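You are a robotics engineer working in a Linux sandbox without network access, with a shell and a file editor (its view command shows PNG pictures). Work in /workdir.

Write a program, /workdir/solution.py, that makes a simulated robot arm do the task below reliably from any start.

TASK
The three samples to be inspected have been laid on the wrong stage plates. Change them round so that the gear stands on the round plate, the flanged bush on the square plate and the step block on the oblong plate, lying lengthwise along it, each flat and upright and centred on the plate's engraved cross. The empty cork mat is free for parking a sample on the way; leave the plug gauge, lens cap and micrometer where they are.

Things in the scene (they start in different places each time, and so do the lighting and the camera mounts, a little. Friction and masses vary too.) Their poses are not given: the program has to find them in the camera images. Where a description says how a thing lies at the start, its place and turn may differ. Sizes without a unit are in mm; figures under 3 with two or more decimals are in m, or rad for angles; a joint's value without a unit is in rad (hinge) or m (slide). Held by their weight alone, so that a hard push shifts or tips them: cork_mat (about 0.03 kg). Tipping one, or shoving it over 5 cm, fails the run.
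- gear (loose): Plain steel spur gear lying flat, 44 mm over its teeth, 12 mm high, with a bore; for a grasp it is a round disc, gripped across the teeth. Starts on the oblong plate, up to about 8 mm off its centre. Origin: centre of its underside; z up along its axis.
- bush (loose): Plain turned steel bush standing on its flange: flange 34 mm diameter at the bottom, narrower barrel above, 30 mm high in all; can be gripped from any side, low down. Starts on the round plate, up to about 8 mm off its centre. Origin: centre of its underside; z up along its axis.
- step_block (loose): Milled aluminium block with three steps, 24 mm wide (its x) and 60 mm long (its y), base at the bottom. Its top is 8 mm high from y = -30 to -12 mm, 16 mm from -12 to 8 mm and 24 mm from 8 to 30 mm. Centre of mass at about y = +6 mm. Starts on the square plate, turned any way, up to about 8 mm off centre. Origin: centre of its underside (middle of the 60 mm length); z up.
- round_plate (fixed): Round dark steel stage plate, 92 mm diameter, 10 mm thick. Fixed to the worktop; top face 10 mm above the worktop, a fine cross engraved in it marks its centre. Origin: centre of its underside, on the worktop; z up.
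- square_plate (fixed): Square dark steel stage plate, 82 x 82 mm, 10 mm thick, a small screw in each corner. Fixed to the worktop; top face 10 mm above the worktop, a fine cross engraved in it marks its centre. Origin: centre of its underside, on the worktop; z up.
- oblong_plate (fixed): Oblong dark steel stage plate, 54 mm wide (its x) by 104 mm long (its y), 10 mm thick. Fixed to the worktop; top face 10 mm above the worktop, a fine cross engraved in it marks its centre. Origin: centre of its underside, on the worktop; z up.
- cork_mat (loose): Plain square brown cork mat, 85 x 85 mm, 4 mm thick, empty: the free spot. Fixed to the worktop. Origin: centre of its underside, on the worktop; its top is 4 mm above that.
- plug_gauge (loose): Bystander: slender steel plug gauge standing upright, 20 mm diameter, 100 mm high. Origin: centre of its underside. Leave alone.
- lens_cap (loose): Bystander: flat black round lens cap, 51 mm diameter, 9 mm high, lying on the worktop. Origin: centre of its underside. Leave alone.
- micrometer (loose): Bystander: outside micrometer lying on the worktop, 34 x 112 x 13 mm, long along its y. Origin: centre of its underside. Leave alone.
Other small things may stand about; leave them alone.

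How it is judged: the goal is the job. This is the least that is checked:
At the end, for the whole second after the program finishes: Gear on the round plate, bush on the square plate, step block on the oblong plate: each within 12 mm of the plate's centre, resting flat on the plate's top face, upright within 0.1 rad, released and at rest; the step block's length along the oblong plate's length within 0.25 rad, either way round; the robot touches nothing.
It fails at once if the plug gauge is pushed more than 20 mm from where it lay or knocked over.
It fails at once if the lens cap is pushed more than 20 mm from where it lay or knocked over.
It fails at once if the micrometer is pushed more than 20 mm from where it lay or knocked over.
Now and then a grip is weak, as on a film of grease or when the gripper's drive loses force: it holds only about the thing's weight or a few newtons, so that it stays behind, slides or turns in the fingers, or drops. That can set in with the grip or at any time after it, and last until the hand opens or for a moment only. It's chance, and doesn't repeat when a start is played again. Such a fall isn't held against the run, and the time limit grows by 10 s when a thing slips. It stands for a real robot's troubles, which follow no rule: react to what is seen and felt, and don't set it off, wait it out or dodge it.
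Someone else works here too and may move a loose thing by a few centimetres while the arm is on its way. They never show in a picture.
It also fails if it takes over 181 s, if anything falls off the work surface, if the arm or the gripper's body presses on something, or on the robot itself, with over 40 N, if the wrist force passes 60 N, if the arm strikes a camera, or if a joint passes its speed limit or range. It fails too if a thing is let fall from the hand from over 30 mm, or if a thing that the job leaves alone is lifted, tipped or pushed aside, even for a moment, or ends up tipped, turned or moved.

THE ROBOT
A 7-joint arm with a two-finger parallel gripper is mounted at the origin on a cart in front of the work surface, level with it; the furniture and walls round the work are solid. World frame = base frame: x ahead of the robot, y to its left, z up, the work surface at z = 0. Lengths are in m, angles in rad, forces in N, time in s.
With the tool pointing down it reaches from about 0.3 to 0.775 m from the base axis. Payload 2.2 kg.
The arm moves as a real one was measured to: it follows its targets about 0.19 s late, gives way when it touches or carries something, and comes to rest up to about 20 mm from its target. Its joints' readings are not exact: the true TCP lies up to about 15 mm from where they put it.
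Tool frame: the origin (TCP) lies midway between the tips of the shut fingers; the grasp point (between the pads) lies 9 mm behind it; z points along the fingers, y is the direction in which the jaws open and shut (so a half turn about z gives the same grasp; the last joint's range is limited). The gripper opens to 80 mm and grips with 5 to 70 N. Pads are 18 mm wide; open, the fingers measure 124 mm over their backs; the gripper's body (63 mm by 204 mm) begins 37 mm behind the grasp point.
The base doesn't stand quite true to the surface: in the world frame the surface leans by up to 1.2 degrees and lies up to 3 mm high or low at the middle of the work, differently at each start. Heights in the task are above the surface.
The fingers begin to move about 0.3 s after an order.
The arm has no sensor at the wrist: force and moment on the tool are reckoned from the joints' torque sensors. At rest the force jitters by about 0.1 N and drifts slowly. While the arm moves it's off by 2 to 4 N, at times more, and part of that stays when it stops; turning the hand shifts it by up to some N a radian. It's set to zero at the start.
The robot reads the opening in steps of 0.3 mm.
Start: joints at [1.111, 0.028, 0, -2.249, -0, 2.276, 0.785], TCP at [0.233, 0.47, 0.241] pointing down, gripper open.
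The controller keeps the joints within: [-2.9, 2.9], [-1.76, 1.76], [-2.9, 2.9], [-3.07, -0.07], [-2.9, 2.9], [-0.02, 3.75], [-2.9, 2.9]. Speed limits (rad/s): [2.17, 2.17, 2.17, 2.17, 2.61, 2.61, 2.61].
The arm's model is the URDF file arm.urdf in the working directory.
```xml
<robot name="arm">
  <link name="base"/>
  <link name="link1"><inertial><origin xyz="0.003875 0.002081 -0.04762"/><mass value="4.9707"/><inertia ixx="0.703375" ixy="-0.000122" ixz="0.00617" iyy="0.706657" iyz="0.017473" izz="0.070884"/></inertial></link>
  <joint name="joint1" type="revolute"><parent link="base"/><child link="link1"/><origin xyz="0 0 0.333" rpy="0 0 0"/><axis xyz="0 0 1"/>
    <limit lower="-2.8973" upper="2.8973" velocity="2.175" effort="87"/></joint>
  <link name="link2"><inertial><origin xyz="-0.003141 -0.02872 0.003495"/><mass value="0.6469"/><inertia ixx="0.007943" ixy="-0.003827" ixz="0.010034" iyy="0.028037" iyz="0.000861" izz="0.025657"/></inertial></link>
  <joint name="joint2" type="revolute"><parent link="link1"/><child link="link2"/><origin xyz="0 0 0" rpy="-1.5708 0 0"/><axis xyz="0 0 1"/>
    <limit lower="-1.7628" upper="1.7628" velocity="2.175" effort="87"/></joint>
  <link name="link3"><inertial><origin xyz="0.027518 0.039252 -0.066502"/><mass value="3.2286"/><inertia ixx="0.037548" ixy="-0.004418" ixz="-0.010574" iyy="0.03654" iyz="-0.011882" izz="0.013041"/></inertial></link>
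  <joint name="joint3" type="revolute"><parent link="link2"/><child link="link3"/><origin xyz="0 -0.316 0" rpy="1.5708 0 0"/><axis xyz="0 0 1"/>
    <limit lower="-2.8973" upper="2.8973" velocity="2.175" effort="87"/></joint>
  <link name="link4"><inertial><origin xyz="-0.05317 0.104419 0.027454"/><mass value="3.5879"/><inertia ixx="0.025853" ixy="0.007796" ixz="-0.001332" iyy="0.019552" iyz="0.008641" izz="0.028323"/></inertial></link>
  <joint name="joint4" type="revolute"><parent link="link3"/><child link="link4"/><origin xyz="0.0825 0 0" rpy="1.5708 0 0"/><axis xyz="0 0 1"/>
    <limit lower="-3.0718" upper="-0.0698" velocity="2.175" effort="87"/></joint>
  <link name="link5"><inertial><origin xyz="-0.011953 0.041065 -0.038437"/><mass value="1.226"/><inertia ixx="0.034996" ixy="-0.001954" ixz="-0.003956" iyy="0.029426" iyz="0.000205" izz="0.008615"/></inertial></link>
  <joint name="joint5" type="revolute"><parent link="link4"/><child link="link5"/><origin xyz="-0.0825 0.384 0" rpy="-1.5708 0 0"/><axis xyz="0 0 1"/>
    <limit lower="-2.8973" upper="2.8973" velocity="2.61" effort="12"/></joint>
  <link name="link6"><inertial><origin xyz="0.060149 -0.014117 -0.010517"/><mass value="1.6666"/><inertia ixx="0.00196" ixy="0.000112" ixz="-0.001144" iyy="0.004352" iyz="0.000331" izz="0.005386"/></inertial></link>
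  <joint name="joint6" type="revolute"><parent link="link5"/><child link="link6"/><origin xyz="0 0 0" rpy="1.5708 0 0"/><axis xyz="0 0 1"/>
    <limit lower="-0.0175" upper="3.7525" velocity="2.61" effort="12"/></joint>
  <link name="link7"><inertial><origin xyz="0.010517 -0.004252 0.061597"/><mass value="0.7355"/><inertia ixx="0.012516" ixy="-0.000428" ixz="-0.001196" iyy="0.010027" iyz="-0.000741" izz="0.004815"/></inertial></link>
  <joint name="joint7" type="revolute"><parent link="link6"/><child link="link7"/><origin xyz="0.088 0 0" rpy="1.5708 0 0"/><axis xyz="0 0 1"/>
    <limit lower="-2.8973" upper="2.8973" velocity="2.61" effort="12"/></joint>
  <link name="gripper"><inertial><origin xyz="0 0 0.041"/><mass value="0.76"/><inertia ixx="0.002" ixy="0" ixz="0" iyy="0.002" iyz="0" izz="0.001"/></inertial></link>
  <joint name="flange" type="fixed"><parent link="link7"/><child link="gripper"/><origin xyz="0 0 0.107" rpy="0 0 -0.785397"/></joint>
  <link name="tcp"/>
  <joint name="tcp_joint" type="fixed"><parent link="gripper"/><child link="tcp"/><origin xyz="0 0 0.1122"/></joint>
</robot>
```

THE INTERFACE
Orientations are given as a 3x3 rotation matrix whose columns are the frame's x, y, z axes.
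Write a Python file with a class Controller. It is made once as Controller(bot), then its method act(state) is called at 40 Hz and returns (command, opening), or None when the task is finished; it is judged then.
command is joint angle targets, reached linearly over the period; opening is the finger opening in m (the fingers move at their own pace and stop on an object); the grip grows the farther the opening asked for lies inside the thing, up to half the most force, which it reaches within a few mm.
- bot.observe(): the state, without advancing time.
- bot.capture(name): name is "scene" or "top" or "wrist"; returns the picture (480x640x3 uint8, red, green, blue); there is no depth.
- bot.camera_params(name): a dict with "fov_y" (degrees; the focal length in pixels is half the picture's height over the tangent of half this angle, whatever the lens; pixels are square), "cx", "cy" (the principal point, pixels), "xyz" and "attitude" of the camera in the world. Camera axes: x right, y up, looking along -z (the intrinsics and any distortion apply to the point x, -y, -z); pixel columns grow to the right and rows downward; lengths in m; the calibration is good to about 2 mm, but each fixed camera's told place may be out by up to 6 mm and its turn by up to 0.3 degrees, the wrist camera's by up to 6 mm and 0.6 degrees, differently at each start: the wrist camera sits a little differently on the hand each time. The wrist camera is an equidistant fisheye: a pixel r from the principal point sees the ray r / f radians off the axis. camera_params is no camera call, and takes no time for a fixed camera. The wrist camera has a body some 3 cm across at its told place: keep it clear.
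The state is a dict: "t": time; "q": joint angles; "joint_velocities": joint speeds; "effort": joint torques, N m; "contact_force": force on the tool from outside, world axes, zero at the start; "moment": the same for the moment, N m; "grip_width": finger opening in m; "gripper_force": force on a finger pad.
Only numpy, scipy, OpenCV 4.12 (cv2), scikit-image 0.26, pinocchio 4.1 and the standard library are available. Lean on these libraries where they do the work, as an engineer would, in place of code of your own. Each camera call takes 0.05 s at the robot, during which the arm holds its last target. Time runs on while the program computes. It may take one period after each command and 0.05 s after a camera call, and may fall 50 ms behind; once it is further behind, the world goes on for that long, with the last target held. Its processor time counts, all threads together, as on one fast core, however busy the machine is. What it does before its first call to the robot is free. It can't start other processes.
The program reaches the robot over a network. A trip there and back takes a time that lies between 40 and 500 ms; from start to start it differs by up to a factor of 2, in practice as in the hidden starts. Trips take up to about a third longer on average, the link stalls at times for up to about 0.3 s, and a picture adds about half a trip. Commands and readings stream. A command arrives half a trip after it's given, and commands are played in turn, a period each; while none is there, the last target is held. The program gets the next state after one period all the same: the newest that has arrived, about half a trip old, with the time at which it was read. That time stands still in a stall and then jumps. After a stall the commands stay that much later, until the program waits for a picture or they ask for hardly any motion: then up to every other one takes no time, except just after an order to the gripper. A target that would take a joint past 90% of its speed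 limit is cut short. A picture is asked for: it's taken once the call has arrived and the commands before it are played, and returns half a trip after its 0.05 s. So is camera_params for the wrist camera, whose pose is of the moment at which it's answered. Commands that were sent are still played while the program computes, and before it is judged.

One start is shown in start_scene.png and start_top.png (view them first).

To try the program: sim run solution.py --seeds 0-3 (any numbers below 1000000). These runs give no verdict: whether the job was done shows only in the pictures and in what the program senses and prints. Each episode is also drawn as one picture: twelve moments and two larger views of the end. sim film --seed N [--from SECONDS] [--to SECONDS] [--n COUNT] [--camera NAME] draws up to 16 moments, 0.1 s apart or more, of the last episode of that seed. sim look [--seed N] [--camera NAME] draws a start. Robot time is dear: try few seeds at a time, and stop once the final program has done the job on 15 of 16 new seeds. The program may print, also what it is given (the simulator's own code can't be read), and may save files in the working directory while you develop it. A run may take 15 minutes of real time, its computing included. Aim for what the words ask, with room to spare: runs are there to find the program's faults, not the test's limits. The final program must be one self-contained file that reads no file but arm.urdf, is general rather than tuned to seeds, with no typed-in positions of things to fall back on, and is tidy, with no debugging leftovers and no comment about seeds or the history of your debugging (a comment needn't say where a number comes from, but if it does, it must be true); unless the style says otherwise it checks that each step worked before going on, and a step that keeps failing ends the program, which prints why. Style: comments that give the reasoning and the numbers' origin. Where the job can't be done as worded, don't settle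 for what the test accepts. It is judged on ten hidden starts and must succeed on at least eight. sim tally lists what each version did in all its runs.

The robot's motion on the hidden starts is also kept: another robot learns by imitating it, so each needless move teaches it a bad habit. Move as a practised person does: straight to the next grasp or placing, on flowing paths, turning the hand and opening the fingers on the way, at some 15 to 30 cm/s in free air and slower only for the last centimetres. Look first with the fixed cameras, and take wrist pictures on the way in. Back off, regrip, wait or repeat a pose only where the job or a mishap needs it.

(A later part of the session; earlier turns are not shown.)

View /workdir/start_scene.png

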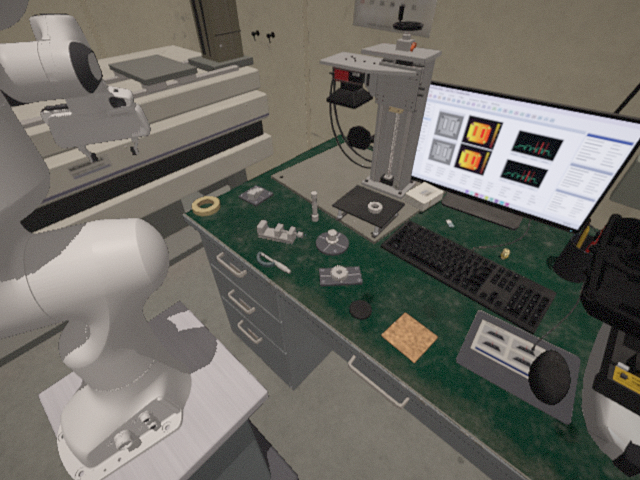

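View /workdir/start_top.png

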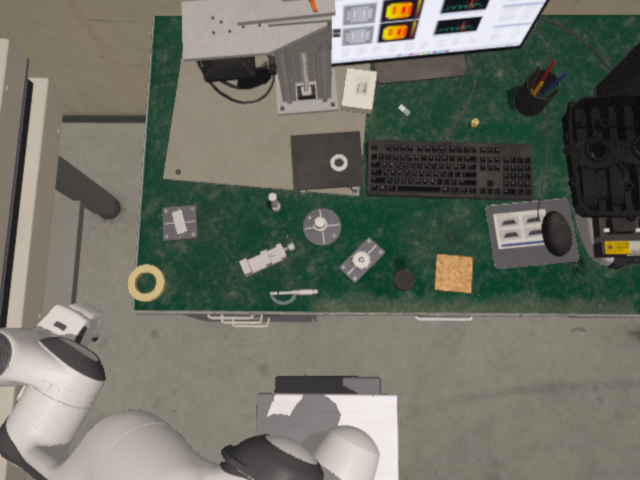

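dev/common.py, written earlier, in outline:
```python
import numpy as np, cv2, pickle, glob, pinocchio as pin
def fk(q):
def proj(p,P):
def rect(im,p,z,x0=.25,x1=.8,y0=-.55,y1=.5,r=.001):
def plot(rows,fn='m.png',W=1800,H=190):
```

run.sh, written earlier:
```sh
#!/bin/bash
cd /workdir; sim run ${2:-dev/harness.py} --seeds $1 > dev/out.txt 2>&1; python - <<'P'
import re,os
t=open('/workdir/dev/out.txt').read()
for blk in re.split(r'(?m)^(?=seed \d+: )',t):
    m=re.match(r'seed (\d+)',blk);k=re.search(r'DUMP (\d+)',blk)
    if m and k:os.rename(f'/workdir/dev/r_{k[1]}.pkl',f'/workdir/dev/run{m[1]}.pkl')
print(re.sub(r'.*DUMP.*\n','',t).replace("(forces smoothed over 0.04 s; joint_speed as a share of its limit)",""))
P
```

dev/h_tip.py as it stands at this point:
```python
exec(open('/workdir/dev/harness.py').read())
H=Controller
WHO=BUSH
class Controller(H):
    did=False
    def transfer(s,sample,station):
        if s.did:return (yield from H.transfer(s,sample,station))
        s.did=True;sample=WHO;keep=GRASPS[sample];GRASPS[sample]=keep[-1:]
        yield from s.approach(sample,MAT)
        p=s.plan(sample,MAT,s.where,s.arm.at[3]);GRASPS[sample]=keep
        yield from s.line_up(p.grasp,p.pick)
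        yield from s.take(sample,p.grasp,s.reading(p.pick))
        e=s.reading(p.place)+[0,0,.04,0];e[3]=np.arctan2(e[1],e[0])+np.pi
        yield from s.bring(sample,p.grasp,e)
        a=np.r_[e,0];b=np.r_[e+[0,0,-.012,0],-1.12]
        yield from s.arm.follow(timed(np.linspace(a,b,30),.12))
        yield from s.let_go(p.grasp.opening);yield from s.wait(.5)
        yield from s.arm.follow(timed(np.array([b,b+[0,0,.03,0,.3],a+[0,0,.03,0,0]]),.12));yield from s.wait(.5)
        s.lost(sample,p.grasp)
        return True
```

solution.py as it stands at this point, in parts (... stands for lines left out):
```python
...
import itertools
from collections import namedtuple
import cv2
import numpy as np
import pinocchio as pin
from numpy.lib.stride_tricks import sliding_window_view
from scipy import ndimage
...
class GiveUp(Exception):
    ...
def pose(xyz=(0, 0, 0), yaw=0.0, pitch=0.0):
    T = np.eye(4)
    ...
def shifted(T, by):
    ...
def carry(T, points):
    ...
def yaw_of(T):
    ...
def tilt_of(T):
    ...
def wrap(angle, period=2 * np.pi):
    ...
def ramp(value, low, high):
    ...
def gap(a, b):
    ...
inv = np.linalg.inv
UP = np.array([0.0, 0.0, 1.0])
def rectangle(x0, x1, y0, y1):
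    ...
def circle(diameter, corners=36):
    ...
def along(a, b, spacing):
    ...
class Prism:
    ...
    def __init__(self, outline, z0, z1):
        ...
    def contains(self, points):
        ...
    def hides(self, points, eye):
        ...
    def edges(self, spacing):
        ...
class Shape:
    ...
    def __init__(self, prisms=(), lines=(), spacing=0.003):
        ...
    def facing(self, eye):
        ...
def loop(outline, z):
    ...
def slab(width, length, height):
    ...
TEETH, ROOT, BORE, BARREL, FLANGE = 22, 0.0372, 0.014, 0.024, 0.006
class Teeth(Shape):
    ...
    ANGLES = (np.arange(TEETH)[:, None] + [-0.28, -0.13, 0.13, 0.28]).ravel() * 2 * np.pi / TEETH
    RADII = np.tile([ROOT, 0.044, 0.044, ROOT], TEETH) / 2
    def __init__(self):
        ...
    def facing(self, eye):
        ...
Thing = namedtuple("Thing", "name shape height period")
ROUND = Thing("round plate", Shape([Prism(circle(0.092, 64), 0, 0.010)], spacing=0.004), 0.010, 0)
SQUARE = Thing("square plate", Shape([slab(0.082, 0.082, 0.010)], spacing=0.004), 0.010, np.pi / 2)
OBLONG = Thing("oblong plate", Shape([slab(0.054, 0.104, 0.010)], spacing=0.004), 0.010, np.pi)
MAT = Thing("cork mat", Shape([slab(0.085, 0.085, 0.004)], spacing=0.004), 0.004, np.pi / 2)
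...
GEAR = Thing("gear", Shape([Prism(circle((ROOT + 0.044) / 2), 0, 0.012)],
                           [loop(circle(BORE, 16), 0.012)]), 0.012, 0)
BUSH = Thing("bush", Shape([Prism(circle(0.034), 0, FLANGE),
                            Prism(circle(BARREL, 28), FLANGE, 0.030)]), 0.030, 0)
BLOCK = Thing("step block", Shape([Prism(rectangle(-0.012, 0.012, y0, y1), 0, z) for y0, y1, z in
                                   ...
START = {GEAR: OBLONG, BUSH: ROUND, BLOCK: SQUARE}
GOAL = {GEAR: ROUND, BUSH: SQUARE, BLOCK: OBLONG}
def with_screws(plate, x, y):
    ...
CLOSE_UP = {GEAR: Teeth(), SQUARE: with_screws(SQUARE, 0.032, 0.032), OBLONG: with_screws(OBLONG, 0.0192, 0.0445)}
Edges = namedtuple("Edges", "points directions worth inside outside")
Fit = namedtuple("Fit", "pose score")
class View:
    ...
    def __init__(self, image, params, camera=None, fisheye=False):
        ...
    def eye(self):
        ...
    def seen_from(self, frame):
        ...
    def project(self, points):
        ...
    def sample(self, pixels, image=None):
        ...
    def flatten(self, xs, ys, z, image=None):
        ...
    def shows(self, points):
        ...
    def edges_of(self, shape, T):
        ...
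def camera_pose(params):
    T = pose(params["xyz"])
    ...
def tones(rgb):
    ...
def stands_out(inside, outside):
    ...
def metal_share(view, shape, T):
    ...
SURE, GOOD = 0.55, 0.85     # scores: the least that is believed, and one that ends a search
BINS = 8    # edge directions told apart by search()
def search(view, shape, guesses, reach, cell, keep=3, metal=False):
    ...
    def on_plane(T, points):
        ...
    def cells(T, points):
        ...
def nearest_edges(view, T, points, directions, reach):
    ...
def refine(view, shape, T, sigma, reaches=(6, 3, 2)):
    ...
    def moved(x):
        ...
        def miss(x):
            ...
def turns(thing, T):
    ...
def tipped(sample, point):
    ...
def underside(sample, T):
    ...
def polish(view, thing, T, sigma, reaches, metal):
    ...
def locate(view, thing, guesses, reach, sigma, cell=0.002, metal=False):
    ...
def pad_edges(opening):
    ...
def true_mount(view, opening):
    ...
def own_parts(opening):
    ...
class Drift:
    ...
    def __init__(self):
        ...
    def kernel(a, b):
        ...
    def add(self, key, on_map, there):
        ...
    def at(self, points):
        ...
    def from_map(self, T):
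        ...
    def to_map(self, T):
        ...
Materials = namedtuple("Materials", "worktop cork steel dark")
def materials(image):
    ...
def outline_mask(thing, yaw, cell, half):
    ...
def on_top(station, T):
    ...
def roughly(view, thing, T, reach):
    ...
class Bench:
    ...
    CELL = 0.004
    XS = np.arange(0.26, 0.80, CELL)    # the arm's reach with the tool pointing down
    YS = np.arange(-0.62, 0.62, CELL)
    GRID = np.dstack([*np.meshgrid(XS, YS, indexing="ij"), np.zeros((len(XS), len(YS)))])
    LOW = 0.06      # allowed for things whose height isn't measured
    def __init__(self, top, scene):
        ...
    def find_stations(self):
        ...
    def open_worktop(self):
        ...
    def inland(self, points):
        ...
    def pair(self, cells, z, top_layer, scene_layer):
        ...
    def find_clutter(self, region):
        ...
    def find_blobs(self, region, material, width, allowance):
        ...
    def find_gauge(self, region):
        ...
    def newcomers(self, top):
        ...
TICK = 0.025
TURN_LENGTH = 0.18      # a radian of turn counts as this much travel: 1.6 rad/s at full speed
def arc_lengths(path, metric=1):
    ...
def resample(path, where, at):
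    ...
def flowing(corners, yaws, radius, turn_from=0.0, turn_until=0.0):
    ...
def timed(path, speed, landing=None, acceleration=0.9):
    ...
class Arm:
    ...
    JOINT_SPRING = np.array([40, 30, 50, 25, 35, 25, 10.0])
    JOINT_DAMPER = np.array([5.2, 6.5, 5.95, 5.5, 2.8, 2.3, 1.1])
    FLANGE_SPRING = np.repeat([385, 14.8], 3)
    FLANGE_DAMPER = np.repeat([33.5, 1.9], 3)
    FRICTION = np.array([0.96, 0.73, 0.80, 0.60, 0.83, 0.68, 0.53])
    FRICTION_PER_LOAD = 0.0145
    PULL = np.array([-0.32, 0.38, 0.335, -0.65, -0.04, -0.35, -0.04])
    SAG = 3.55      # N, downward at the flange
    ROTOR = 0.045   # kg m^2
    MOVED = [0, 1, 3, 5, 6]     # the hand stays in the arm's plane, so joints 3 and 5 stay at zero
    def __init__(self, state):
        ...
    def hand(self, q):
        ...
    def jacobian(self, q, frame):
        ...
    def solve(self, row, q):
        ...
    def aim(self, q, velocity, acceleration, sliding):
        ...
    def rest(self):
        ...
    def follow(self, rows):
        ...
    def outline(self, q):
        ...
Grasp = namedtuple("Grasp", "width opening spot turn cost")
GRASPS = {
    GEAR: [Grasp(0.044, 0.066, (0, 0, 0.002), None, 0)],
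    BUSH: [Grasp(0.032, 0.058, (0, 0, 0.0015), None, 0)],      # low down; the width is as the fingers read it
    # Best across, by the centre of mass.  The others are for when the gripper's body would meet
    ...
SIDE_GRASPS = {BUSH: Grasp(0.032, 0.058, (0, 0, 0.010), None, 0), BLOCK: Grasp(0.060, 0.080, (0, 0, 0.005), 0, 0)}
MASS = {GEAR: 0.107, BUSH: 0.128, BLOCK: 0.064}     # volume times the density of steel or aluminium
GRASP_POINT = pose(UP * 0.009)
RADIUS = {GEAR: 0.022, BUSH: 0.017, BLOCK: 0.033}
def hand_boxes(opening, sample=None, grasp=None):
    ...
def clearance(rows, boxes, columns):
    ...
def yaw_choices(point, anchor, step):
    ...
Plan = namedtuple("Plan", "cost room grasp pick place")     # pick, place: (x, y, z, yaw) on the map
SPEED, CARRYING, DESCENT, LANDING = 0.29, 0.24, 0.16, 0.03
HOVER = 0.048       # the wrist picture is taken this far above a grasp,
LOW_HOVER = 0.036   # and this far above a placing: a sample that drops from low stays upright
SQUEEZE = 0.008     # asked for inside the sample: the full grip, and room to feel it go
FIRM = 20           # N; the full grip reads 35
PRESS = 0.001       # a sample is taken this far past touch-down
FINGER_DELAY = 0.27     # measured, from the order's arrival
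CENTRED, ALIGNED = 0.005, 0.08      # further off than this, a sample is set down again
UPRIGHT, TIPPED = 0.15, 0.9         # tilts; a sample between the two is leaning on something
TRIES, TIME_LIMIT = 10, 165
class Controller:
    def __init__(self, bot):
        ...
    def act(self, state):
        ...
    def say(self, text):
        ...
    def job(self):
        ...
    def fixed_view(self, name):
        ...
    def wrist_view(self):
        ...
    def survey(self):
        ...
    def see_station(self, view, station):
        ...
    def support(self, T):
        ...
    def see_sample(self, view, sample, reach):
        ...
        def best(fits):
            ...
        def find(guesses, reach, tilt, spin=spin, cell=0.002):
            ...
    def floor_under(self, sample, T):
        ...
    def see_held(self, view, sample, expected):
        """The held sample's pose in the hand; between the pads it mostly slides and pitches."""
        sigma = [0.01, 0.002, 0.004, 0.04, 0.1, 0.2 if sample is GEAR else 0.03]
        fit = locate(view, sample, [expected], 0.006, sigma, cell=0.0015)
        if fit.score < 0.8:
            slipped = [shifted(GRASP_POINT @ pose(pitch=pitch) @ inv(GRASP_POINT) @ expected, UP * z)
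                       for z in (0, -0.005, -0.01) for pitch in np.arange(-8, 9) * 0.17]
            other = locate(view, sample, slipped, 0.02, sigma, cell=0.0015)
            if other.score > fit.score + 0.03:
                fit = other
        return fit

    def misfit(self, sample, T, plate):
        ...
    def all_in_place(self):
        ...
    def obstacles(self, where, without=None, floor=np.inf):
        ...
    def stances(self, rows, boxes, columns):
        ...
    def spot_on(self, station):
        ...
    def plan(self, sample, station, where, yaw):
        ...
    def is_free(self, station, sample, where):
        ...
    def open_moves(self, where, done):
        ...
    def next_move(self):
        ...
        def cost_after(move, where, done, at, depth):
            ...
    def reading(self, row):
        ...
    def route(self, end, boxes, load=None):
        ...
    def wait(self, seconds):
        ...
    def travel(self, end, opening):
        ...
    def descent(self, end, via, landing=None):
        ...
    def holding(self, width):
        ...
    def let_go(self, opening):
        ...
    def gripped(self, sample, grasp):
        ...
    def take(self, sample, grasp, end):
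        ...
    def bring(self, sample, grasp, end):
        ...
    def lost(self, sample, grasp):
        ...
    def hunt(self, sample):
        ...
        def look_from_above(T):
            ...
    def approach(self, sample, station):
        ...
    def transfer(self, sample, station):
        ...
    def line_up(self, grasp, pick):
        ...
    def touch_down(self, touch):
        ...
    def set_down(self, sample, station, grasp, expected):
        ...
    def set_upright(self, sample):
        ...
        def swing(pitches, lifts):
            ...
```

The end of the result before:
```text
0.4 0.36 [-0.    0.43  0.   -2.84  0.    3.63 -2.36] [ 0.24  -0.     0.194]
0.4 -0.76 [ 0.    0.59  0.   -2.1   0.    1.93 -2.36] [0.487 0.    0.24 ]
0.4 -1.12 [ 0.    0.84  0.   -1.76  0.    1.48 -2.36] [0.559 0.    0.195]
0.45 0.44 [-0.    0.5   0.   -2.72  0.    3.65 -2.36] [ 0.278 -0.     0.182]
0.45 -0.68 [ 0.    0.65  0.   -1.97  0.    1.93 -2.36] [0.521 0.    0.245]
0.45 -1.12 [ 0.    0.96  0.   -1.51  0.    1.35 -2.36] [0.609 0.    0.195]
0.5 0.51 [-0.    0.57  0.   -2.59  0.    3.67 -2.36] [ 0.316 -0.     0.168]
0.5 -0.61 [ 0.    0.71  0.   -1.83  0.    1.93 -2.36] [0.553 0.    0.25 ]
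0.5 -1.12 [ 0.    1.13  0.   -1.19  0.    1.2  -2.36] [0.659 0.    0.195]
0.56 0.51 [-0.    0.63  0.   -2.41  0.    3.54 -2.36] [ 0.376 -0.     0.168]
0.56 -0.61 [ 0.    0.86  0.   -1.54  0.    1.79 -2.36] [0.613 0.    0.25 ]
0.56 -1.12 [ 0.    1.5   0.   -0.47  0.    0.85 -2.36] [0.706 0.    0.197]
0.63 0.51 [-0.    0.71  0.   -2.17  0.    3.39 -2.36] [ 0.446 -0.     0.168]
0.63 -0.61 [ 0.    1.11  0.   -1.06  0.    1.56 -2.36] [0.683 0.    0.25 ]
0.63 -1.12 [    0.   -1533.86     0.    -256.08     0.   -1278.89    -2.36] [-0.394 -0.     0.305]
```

```bash
cd /workdir/dev; ./run.sh 18 dev/h_tip.py; ./run.sh 21 dev/h_tip2.py
```

```text
seed 18: ran (33.67 s, 1.19 s of it while the program computed)
  peaks : {'wrist_N': 18.91, 'joint_speed': 0.82}
  printed:
      7.2 s  the bush slipped out of the fingers
     12.9 s  the bush slipped out of the fingers
     19.9 s  gear set down on the round plate
     21.3 s  looking for the gear
     32.1 s  giving up: the gear isn't anywhere in sight
seed 18 drawn, picture: /workdir/pics/film_57_18.png
1 run

seed 21: ran (54.97 s, 1.5 s of it while the program computed)
  peaks : {'wrist_N': 7.25, 'joint_speed': 0.62}
  printed:
     14.2 s  the step block slipped out of the fingers
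     20.2 s  bush set down on the square plate
     29.5 s  gear set down on the round plate
     31.6 s  the step block is on its side
     51.7 s  step block set down on the oblong plate
     52.9 s  wrist camera: step block 1.2 mm off centre
     53.5 s  top camera: bush 2.5 mm off centre
     53.5 s  top camera: gear 1.6 mm off centre
     53.5 s  all three samples are in place
seed 21 drawn, picture: /workdir/pics/film_58_21.png
1 run
```

View /workdir/pics/film_57_18.png

```bash
cd /workdir/dev; python show.py 21 | cut -c1-260; cp m.png m21.png; cp m2.png m21b.png;  python show.py 18 | cut -c1-300
```

View /workdir/dev/m2.png

View /workdir/dev/m21.png

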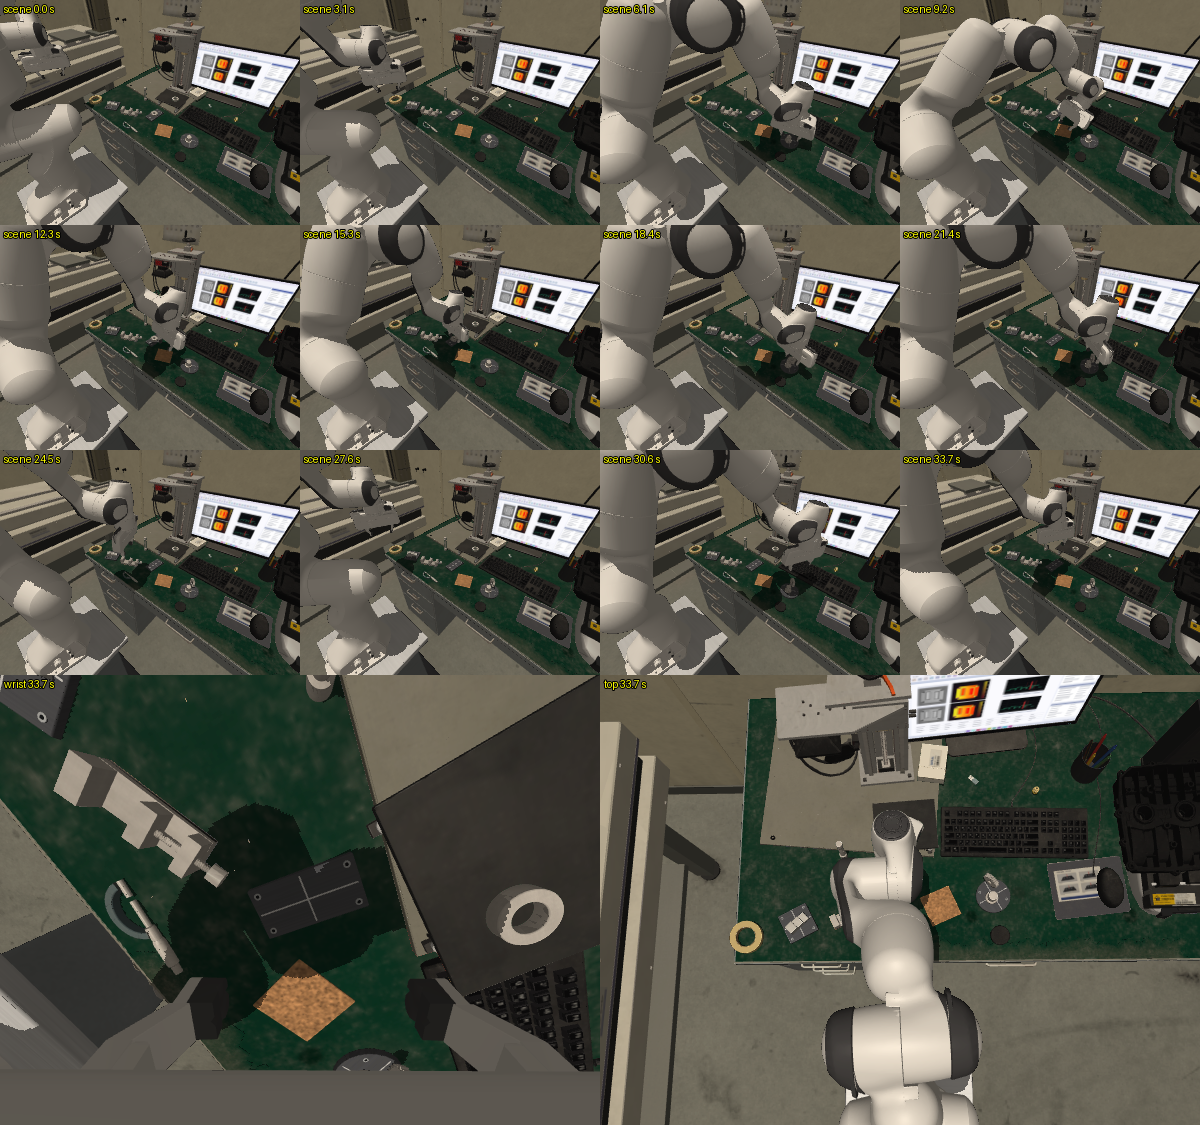

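```text
3 wrist 5.5 err [-0.3  0.2 -0.5] -0.0 0.002  | square plate 0.95 [ 510.7 -192.2    9.8] tilt 0.01 | square plate 0.95 [ 510.7 -192.2    9.8] tilt 0.01 | step block 0.94 [ 509.7 -198.    20.6] tilt 0.02
4 wrist 16.1 err [-1.   0.7 -0.8] -0.0 0.006  | round plate 0.98 [ 429.6 -305.9   11.9] tilt 0.02 | round plate 0.98 [ 429.6 -305.9   11.9] tilt 0.02 | bush 0.93 [ 432.9 -303.2   22.8] tilt 0.02
5 wrist 19.0 err [-0.9  0.6 -0.4] 0.001 0.004  | bush 0.60 [-3.2 -0.6  1.7] tilt 0.13 | bush 0.60 [-3.2 -0.6  1.7] tilt 0.13 | square plate 0.87 [ 510.5 -191.5   10. ] tilt 0.01
6 wrist 23.2 err [-0.1 -0.  -0.2] 0.001 0.001  | oblong plate 0.93 [494.  293.8   6.3] tilt 0.01 | oblong plate 0.94 [494.  293.8   6.3] tilt 0.01 | gear 0.97 [490.7 294.3  18. ] tilt 0.01
7 wrist 28.3 err [-1.3  0.5 -1.3] -0.001 0.005  | gear 0.96 [ 1.   0.1 -1.7] tilt 0.02 | round plate 0.99 [ 429.1 -306.1   11.9] tilt 0.01
8 wrist 31.6 err [-0.6  0.2 -0.4] 0.001 0.002  | cork mat 0.98 [460.2 -50.7   9.4] tilt 0.01 | cork mat 0.98 [460.2 -50.7   9.4] tilt 0.01 | step block 0.15 [474.7 -47.3  18. ] tilt 0.00 | step block 0.15 [383.7  24.3  32.2] tilt 0.09 | step block 0.20 [387.2 
9 wrist 46.2 err [ 0.1  0.1 -0.3] 0.003 0.002  | cork mat 0.96 [460.1 -51.1   9.2] tilt 0.02 | cork mat 0.96 [460.1 -51.1   9.2] tilt 0.02 | step block 1.00 [460.9 -49.7  13.4] tilt 0.01
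10 wrist 50.6 err [-1.  -0.3 -1.1] 0.0 0.003  | step block 0.98 [ 8.6  0.2 -8.4] tilt 0.02 | oblong plate 0.98 [494.  293.9   5.7] tilt 0.00
11 wrist 52.9 err [-0.4 -0.6 -0.1] -0.001 0.002  | oblong plate 0.93 [494.1 293.7   5.9] tilt 0.00 | step block 0.95 [495.  294.3  16.7] tilt 0.01
12 top 53.5 err [-0.4 -0.6 -0.1] -0.001 0.002 
3 wrist 5.4 err [ 0.4  0.2 -0.2] -0.0 0.001  | round plate 0.93 [ 511.2 -235.8    7.8] tilt 0.02 | round plate 0.93 [ 511.2 -235.8    7.8] tilt 0.02 | bush 0.93 [ 505.1 -232.    19.2] tilt 0.02
4 wrist 14.3 err [-1.1 -0.3 -0.7] 0.005 0.007  | oblong plate 0.97 [551.4  24.5   9.7] tilt 0.03 | oblong plate 0.97 [551.4  24.5   9.7] tilt 0.03 | gear 0.90 [548.4  26.2  21.2] tilt 0.03
5 wrist 17.6 err [-1.3  0.3 -0.6] 0.004 0.007  | gear 0.79 [ 0.  -0.  -1.1] tilt 0.05 | gear 0.35 [-0.9 -0.4 -2.7] tilt 0.20 | round plate 0.85 [ 512.3 -235.4    8. ] tilt 0.00
6 wrist 21.3 err [-1.5 -0.5 -0.2] 0.006 0.008  | round plate 0.84 [ 512.3 -236.1    8.2] tilt 0.01 | gear 0.25 [ 564.5 -231.5   17.6] tilt 0.00 | gear 0.27 [ 554.6 -228.2   28.2] tilt 0.07 | gear 0.26 [ 533.7 -224.3   47.4] tilt 0.06 | gear 0.25 [ 551.4 -232.6   30.9] tilt 0.31
7 wrist 22.6 err [-1.7 -0.3 -0.5] 0.005 0.009  | gear 0.32 [ 410.4 -247.1   24.3] tilt 0.01 | gear 0.39 [ 411.5 -246.9   29.7] tilt 0.06 | gear 0.44 [ 412.7 -241.7   46.3] tilt 0.05 | gear 0.42 [ 410.7 -242.7   47.4] tilt 0.23
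8 top 26.5 err [ 0.9 -0.  -0.1] 0.005 0.011 
9 wrist 30.1 err [-0.1 -0.5 -0.2] 0.004 0.008  | gear 0.25 [ 490.1 -231.9   17.7] tilt 0.00 | gear 0.33 [ 664.9 -219.2   28.6] tilt 0.07 | gear 0.24 [ 507.  -222.4   47.1] tilt 0.03 | gear 0.28 [ 664.1 -219.7   29.8] tilt 0.10
10 wrist 32.1 err [-0.3 -0.4  0. ] 0.005 0.007  | gear 0.21 [475.2 113.3  18.9] tilt 0.00 | gear 0.26 [484.9 109.4  28.7] tilt 0.03 | gear 0.27 [491.1 108.4  49.2] tilt 0.01 | gear 0.29 [491.2 108.5  50.2] tilt 0.42
```

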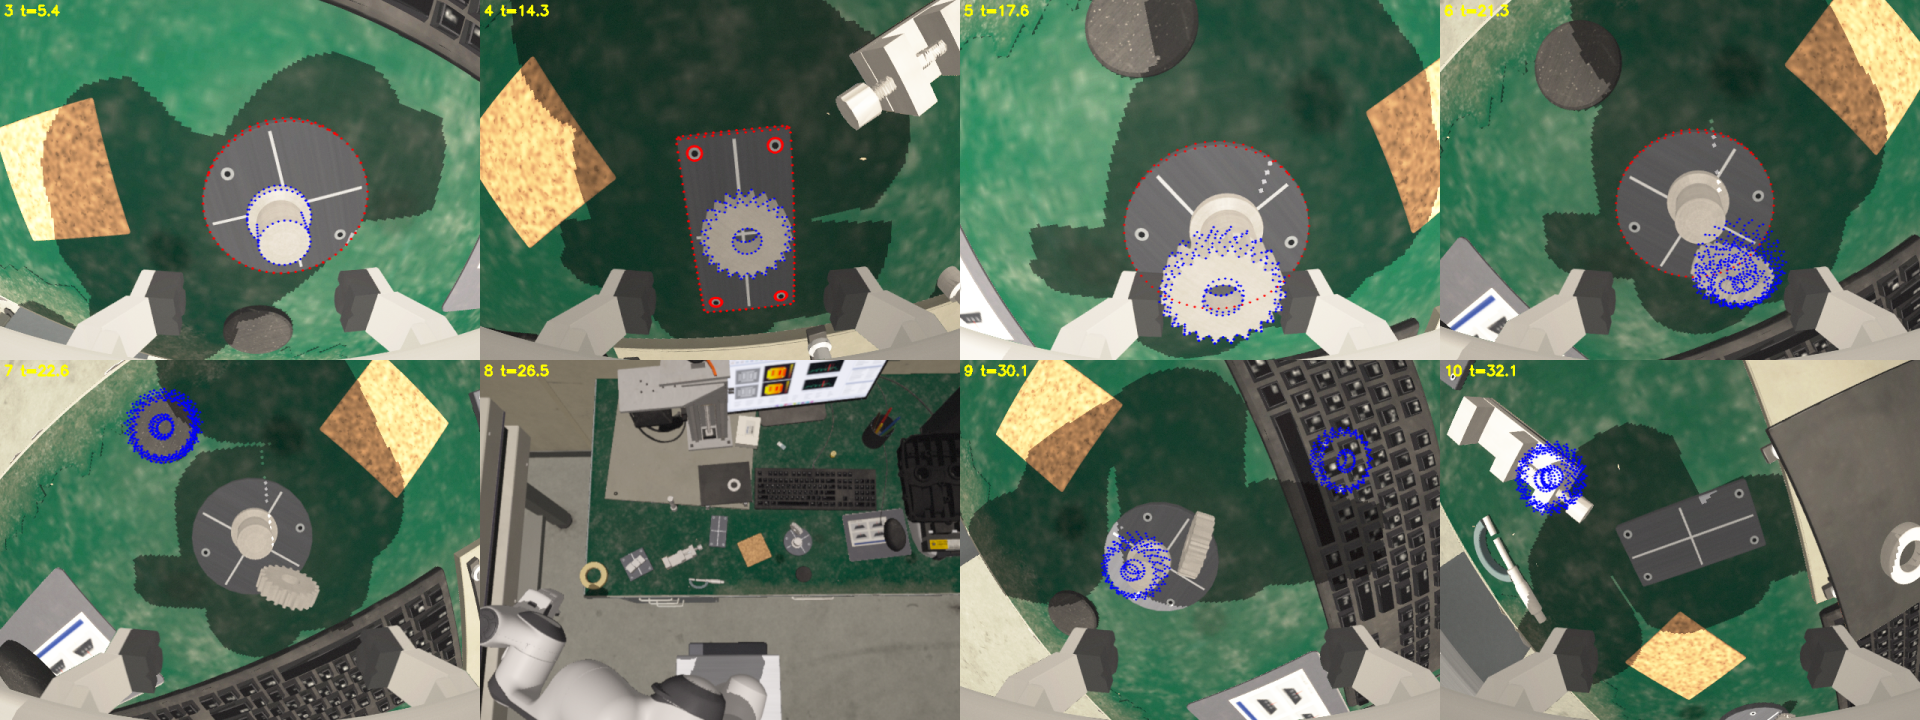

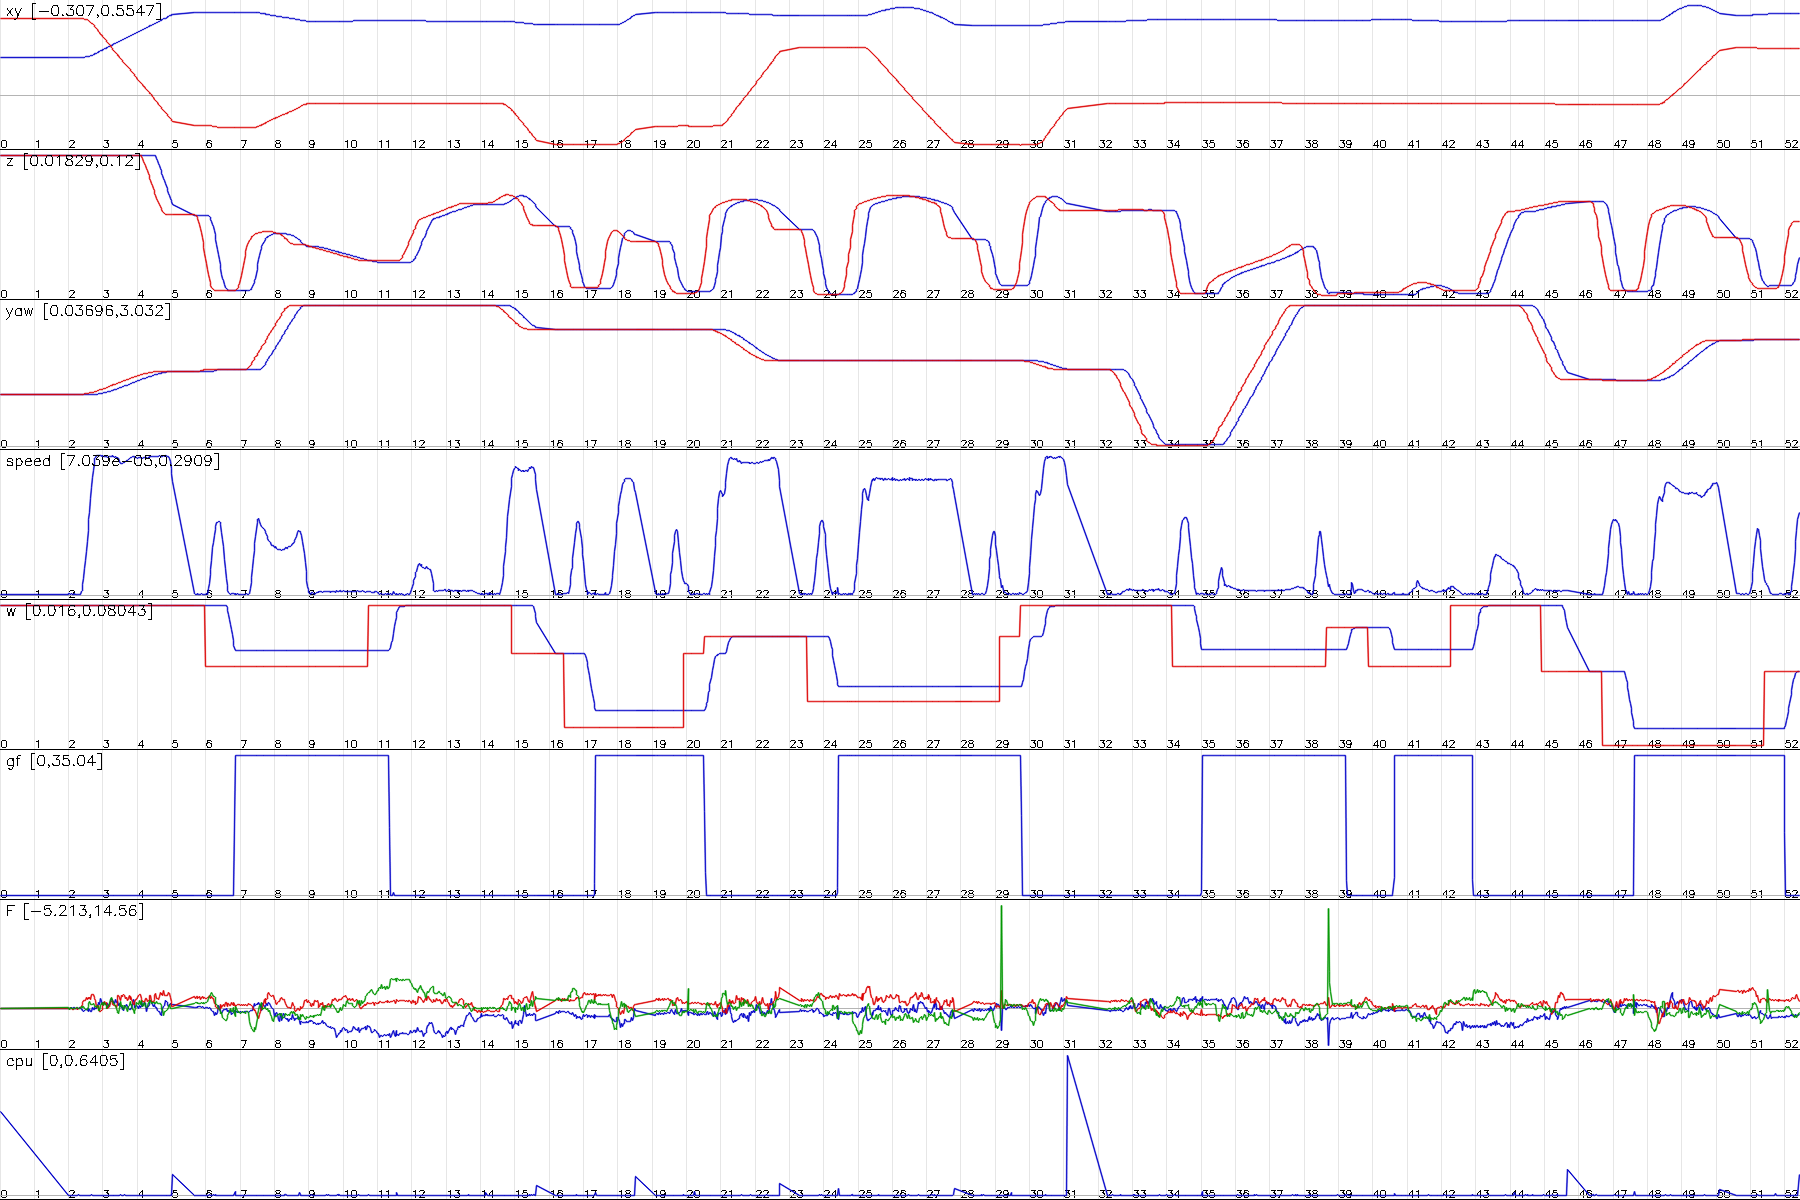

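```bash
cd /workdir/dev; cat > hd.py <<'E'
from common import *
import sys,os,time
os.chdir('/workdir');exec(open('solution.py').read());os.chdir('dev')
TH={t.name:t for t in [ROUND,SQUARE,OBLONG,MAT,GEAR,BUSH,BLOCK]};IM=[]
for f in sorted(glob.glob('run*.pkl')):
    d=pickle.load(open(f,'rb'))
    for k,P in enumerate(d['pics']):
        if k<3 or P['n']!='wrist':continue
        nx=d['pics'][k+1]['nfit'] if k+1<len(d['pics']) else 999;fs=d['fits'][P['nfit']:nx]
        sm=[x for x in fs if TH[x[0]] in GOAL and np.linalg.norm(x[1][:3,3])<.1]
        if not sm:continue
        n,T0,sc,cam,_=sm[0];th=TH[n];v=View(P['im'],d['lens'],cam,True);v.blockers=[(np.eye(4),p) for p in own_parts(P['st']['grip_width'])]
        E=T0 if th is BLOCK else pose((0,0,-.0015 if th is BUSH else -.002))
        g=Controller.see_held(None,v,th,E);T=g.pose
        if th is BUSH or g.score<.85:print(f,k,n,round(sc,2),round(g.score,2),(T[:3,3]*1000).round(1),round(tilt_of(T),2))
        if g.score<.8:
            im=cv2.resize(v.image[220:480,190:470],None,fx=1.7,fy=1.7)
            for u in v.project(carry(T,v.edges_of(CLOSE_UP.get(th,th.shape),T)[0])):cv2.circle(im,tuple(np.int32((u-[190,220])*1.7)),1,(255,0,0),-1)
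            cv2.putText(im,f'{f} {k} {g.score:.2f}',(5,20),0,.6,(255,255,0),2);IM.append(im)
if IM:montage(IM[:12],4,'m.png')
E
OMP_NUM_THREADS=1 python hd.py
```

View /workdir/dev/m.png

```text
run1.pkl 4 bush 0.95 0.99 [-0.8  0.2 -1.3] 0.0
run1.pkl 10 bush 0.97 0.95 [-0.4  0.2 -0.9] 0.02
run10.pkl 8 bush 0.95 0.93 [ 0.1 -0.2 -0.5] 0.02
run11.pkl 6 bush 0.99 0.97 [ 0.5  0.1 -0.1] 0.05
run11.pkl 12 bush 0.88 0.84 [ 0.5 -0.2 -1.3] 0.05
run12.pkl 8 bush 0.94 0.99 [-0.3 -0.1 -0.7] 0.03
run13.pkl 4 bush 0.8 0.85 [ 0.2 -0.3 -0.7] 0.03
run13.pkl 6 gear 0.78 0.78 [ 0.8 -0.1 -1. ] 0.01
run13.pkl 8 step block 0.88 0.85 [-8.9 -0.1 -9.8] 0.01
run13.pkl 10 bush 0.82 0.8 [-1.1  0.1 -1.4] 0.0
run18.pkl 5 gear 0.79 0.79 [ 0.  -0.  -1.1] 0.05
run2.pkl 4 bush 0.91 0.99 [-0.4  0.2 -0.4] 0.02
run2.pkl 6 gear 0.89 0.82 [-0.  -0.  -1.8] 0.0
run2.pkl 10 bush 0.93 0.96 [ 0.  -0.2 -1.4] 0.02
run21.pkl 5 bush 0.6 0.99 [-0.6  0.2 -0.4] 0.03
run24.pkl 8 bush 0.98 0.91 [-0.6 -0.1 -0.8] 0.03
run28.pkl 6 bush 0.59 0.92 [-0.5  0.2 -0.7] 0.05
run3.pkl 7 bush 0.67 0.86 [-0.8 -0.2 -2. ] 0.02
run3.pkl 9 gear 0.54 0.8 [-0.9 -0.1 -2.7] 0.03
run4.pkl 9 bush 0.9 0.97 [ 0.2 -0.1 -0.4] 0.03
run5.pkl 4 bush 0.91 1.0 [ 0.   0.  -0.1] 0.02
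run5.pkl 10 bush 0.93 0.89 [-0.4 -0.2 -1.3] 0.01
run6.pkl 4 bush 0.95 0.99 [-0.4  0.  -0.9] 0.0
run6.pkl 10 bush 0.97 1.0 [ 0.   0.1 -1.2] 0.01
run7.pkl 4 bush 0.94 0.93 [-0.1  0.3 -1.7] 0.04
run7.pkl 10 bush 0.56 0.92 [-1.2 -0.4 -7.4] 0.08
run8.pkl 7 bush 0.92 0.93 [-0.4  0.  -0.8] 0.02
run8.pkl 20 step block 0.49 0.58 [-11.5  -0.3  -8.3] 0.44
run8.pkl 22 step block 0.61 0.65 [-13.5  -0.9   2.7] 0.82
run8.pkl 24 step block 0.42 0.62 [-12.4  -1.5   1.5] 0.98
run9.pkl 9 bush 0.99 0.99 [-0.4 -0.1 -0.1] 0.03
```

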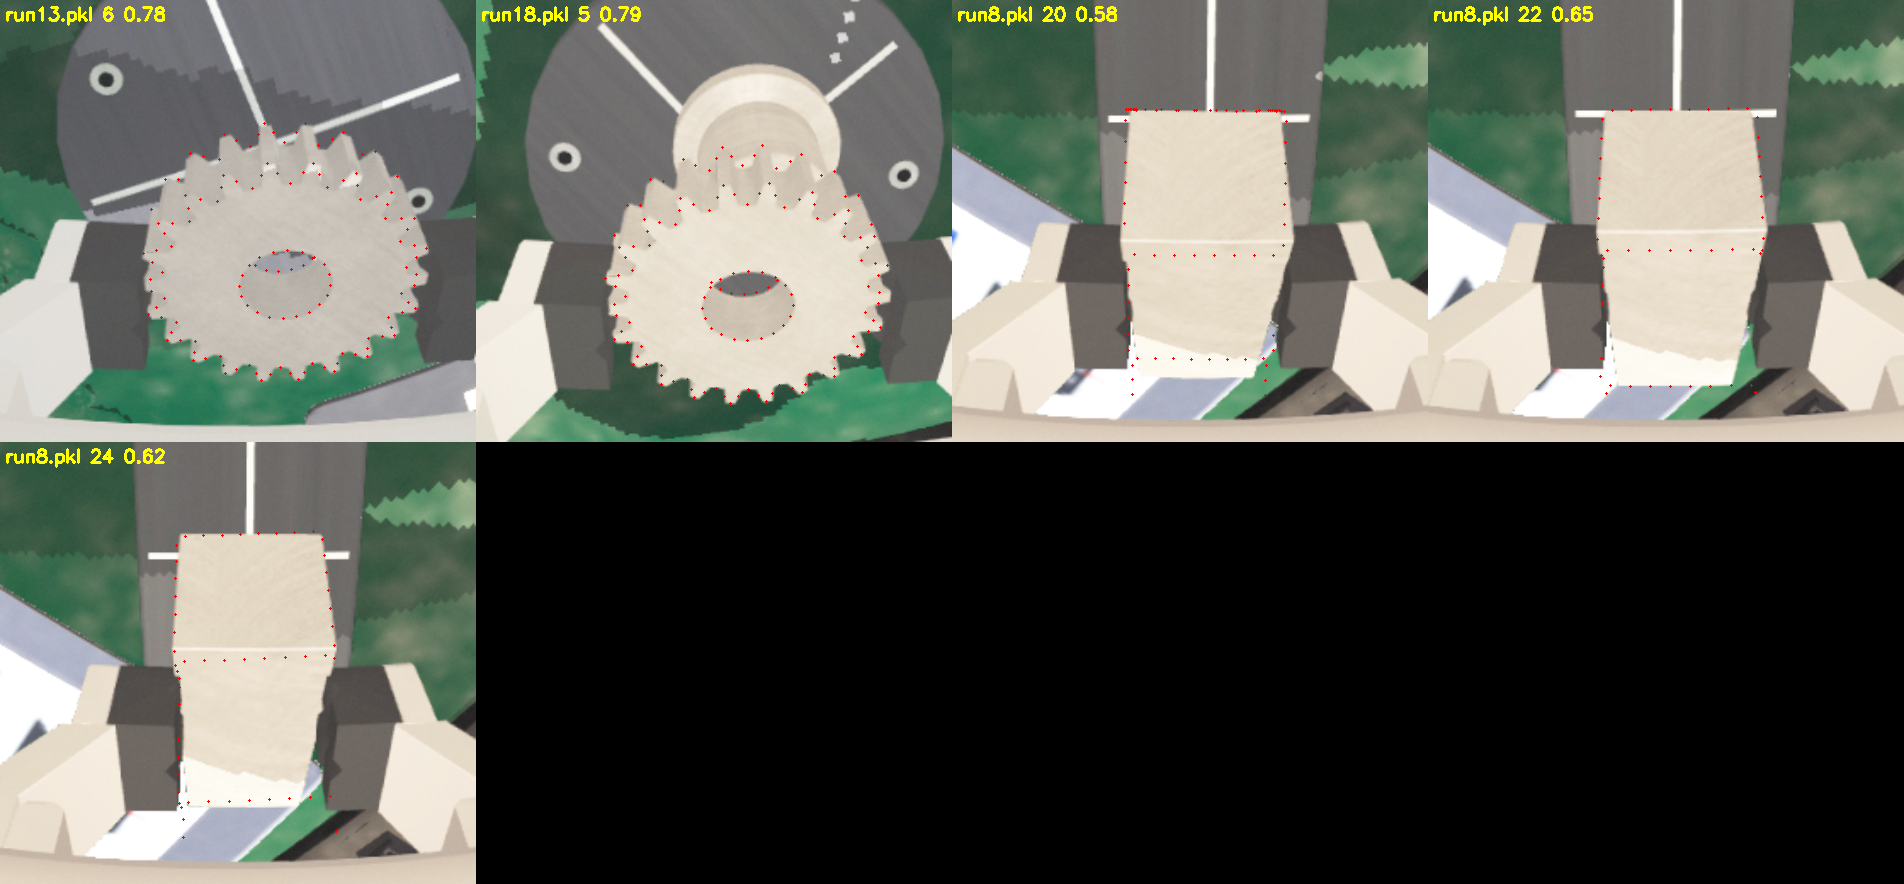

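```bash
cd /workdir; cat > dev/hd2.py <<'E'
exec(open('hd.py').read().split("for f in sorted")[0]);R={};rng=np.random.default_rng(1)
for f in sorted(glob.glob('run*.pkl')):
    if f=='run8.pkl':continue
    d=pickle.load(open(f,'rb'))
    for k,P in enumerate(d['pics']):
        if k<3 or P['n']!='wrist':continue
        nx=d['pics'][k+1]['nfit'] if k+1<len(d['pics']) else 999;fs=d['fits'][P['nfit']:nx]
        sm=[x for x in fs if TH[x[0]] in GOAL and np.linalg.norm(x[1][:3,3])<.1]
        if not sm:continue
        n,T0,sc,cam,_=sm[0];th=TH[n];v=View(P['im'],d['lens'],cam,True);v.blockers=[(np.eye(4),p) for p in own_parts(P['st']['grip_width'])]
        E=T0 if th is BLOCK else pose((0,0,-.0015));T=Controller.see_held(None,v,th,E).pose
        for i in range(6):
            t=time.process_time();g=Controller.see_held(None,v,th,pose(T[:3,3]+rng.uniform(-1,1,3)*[.002,0,.003],yaw_of(T))@pose(pitch=rng.uniform(-.04,.04)))
            R.setdefault(n,[]).append((g.score,np.linalg.norm(g.pose[:3,3]-T[:3,3])*1000,time.process_time()-t))
for k in R:print(k,np.percentile(R[k],[0,5,50,95,100],axis=0).T.round(2).tolist())
E
cd dev; OMP_NUM_THREADS=1 python hd2.py; cd ..; python - <<'E'
exec(open('dev/ed.py').read())
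rep('''        fit = locate(view, sample, [expected], 0.006, sigma, cell=0.0015)
        if fit.score < 0.8:
''','''        fit = locate(view, sample, [shifted(expected, UP * z) for z in np.linspace(-0.004, 0.004, 7)],
                     0.006, sigma, cell=0.001)
        if fit.score < 0.8:
''')
save()
E
cd dev; OMP_NUM_THREADS=1 python hd2.py
```

```text
bush [[0.54, 0.83, 0.94, 1.0, 1.0], [0.0, 0.0, 0.03, 0.25, 3.69], [0.01, 0.01, 0.01, 0.03, 0.06]]
gear [[0.49, 0.79, 0.93, 0.98, 1.0], [0.0, 0.01, 0.02, 0.08, 1.18], [0.01, 0.01, 0.01, 0.08, 0.09]]
step block [[0.81, 0.86, 0.96, 0.98, 0.99], [0.0, 0.01, 0.04, 0.27, 2.91], [0.01, 0.01, 0.01, 0.03, 0.08]]
bush [[0.8, 0.85, 0.94, 1.0, 1.0], [0.0, 0.0, 0.02, 0.06, 0.36], [0.01, 0.01, 0.01, 0.02, 0.02]]
gear [[0.75, 0.79, 0.92, 0.97, 1.0], [0.0, 0.01, 0.04, 0.2, 0.44], [0.01, 0.01, 0.02, 0.09, 0.1]]
step block [[0.85, 0.9, 0.96, 0.99, 0.99], [0.0, 0.0, 0.05, 0.2, 0.34], [0.01, 0.01, 0.01, 0.02, 0.08]]
```

```bash
cd /workdir/dev; python - <<'E'
import pickle,glob,numpy as np
for f in sorted(glob.glob('run*.pkl')):
    d=pickle.load(open(f,'rb'));o=[]
    for k,P in enumerate(d['pics']):
        nx=d['pics'][k+1]['nfit'] if k+1<len(d['pics']) else 999;fs=d['fits'][P['nfit']:nx]
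        st=[x for x in fs if 'plate' in x[0] or 'mat' in x[0]];sm=[x for x in fs if x[0] in('gear','bush','step block') and np.linalg.norm(x[1][:3,3])>.1]
        if st and sm:o.append(round(np.linalg.norm(st[0][1][:2,3]-sm[0][1][:2,3])*1000))
    print(f,o)
E
cat > h_drop1.py <<'E'
exec(open('/workdir/dev/harness.py').read())
H=Controller
class Controller(H):
    n=0;left=0;carries=0
    def hook(s,st,r):
        if not hasattr(s,'rng'):
            s.rng=np.random.default_rng(int(s.bench.top.eye[0]*1e6));s.when=s.rng.integers(18,40);s.which=s.rng.integers(1,5)
        s.n=s.n+1 if s.arm.load else 0
        s.carries+=s.n==1
        if s.n==s.when and s.carries==s.which:s.left=5;print('INJECT',st['t'],s.arm.load,s.arm.at.round(3))
        if s.left:
            s.left-=1;return r[0],r[1]+.012
        return r
E
./run.sh 17 dev/h_tip.py; ./run.sh 14,15,19,20 dev/h_drop1.py
```

```text
run1.pkl [4, 4, 5, 2, 2]
run10.pkl [8, 3, 1, 1, 2]
run11.pkl [11, 14, 18, 4, 5, 1, 1]
run12.pkl [2, 2, 7, 1, 1]
run13.pkl [8, 5, 6, 2, 2]
run18.pkl [7, 3, 52]
run2.pkl [11, 5, 6, 2, 2]
run21.pkl [6, 4, 3, 15, 2, 1]
run24.pkl [4, 3, 9, 2, 2]
run28.pkl [6, 8, 3, 0, 2]
run3.pkl [2, 1, 5, 7, 1, 1, 1, 1, 1, 1]
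run4.pkl [4, 5, 7, 10, 1, 0]
run5.pkl [12, 3, 1, 1, 2, 2]
run6.pkl [10, 6, 6, 1, 1]
run7.pkl [8, 4, 5, 11, 1]
run8.pkl [3, 6, 23, 5, 3, 26, 4, 5]
run9.pkl [4, 3, 3, 12, 13, 30, 33]
seed 17: ran (36.28 s, 1.28 s of it while the program computed)
  peaks : {'wrist_N': 4.92, 'joint_speed': 0.44}
  printed:
     13.4 s  the bush slipped out of the fingers
     22.3 s  gear set down on the round plate
     29.7 s  step block set down on the oblong plate
     31.7 s  looking for the bush
     34.6 s  the bush is on its side
     34.6 s  giving up: no room for the hand to stand the bush up
seed 17 drawn, picture: /workdir/pics/film_59_17.png
1 run

seed 14: ran (38.82 s, 0.89 s of it while the program computed)
  peaks : {'wrist_N': 9.07, 'joint_speed': 0.65}
  printed:
    INJECT 6.275 0.107 [0.541 0.107 0.087 1.06 ]
      7.1 s  the gear slipped out of the fingers
     15.8 s  gear set down on the cork mat
     22.7 s  step block set down on the oblong plate
     30.0 s  bush set down on the square plate
     35.8 s  gear set down on the round plate
     36.9 s  wrist camera: gear 1.0 mm off centre
     37.3 s  top camera: step block 1.3 mm off centre
     37.3 s  top camera: bush 1.3 mm off centre
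     37.3 s  all three samples are in place
seed 15: ran (34.29 s, 0.98 s of it while the program computed)
  peaks : {'wrist_N': 6.46, 'joint_speed': 0.56}
  printed:
     10.8 s  bush set down on the cork mat
     17.2 s  gear set down on the round plate
     24.8 s  step block set down on the oblong plate
    INJECT 28.9417 0.128 [0.505 0.22  0.09  0.77 ]
     29.8 s  the bush slipped out of the fingers
     32.6 s  giving up: no room for the hand to move the bush without touching something else
seed 19: ran (19.15 s, 0.52 s of it while the program computed)
  peaks : {'wrist_N': 10.23, 'joint_speed': 0.64}
  printed:
      9.7 s  step block set down on the cork mat
    INJECT 13.2167 0.128 [ 0.537  0.014  0.076 -0.071]
     14.1 s  the bush slipped out of the fingers
     17.7 s  giving up: no room for the hand to move the bush without touching something else
seed 20: ran (51.64 s, 1.48 s of it while the program computed)
  peaks : {'wrist_N': 38.63, 'joint_speed': 0.62}
  printed:
     11.2 s  gear set down on the cork mat
     18.9 s  step block set down on the oblong plate
     27.4 s  bush set down on the square plate
    INJECT 31.6833 0.107 [ 0.543 -0.18   0.086  0.481]
     32.7 s  the gear slipped out of the fingers
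     36.2 s  bad grasp of the gear: 66.1 mm wide, 52 N, hand 7.6 mm high
     39.2 s  bad grasp of the gear: 66.1 mm wide, 63 N, hand 7.2 mm high
     48.1 s  gear set down on the round plate
     49.4 s  wrist camera: gear 1.1 mm off centre
     50.0 s  top camera: step block 1.9 mm off centre
     50.0 s  top camera: bush 1.4 mm off centre
     50.0 s  all three samples are in place
seed 14 drawn, picture: /workdir/pics/film_63_14.png
seed 15 drawn, picture: /workdir/pics/film_63_15.png
seed 19 drawn, picture: /workdir/pics/film_63_19.png
seed 20 drawn, picture: /workdir/pics/film_63_20.png
4 run
```

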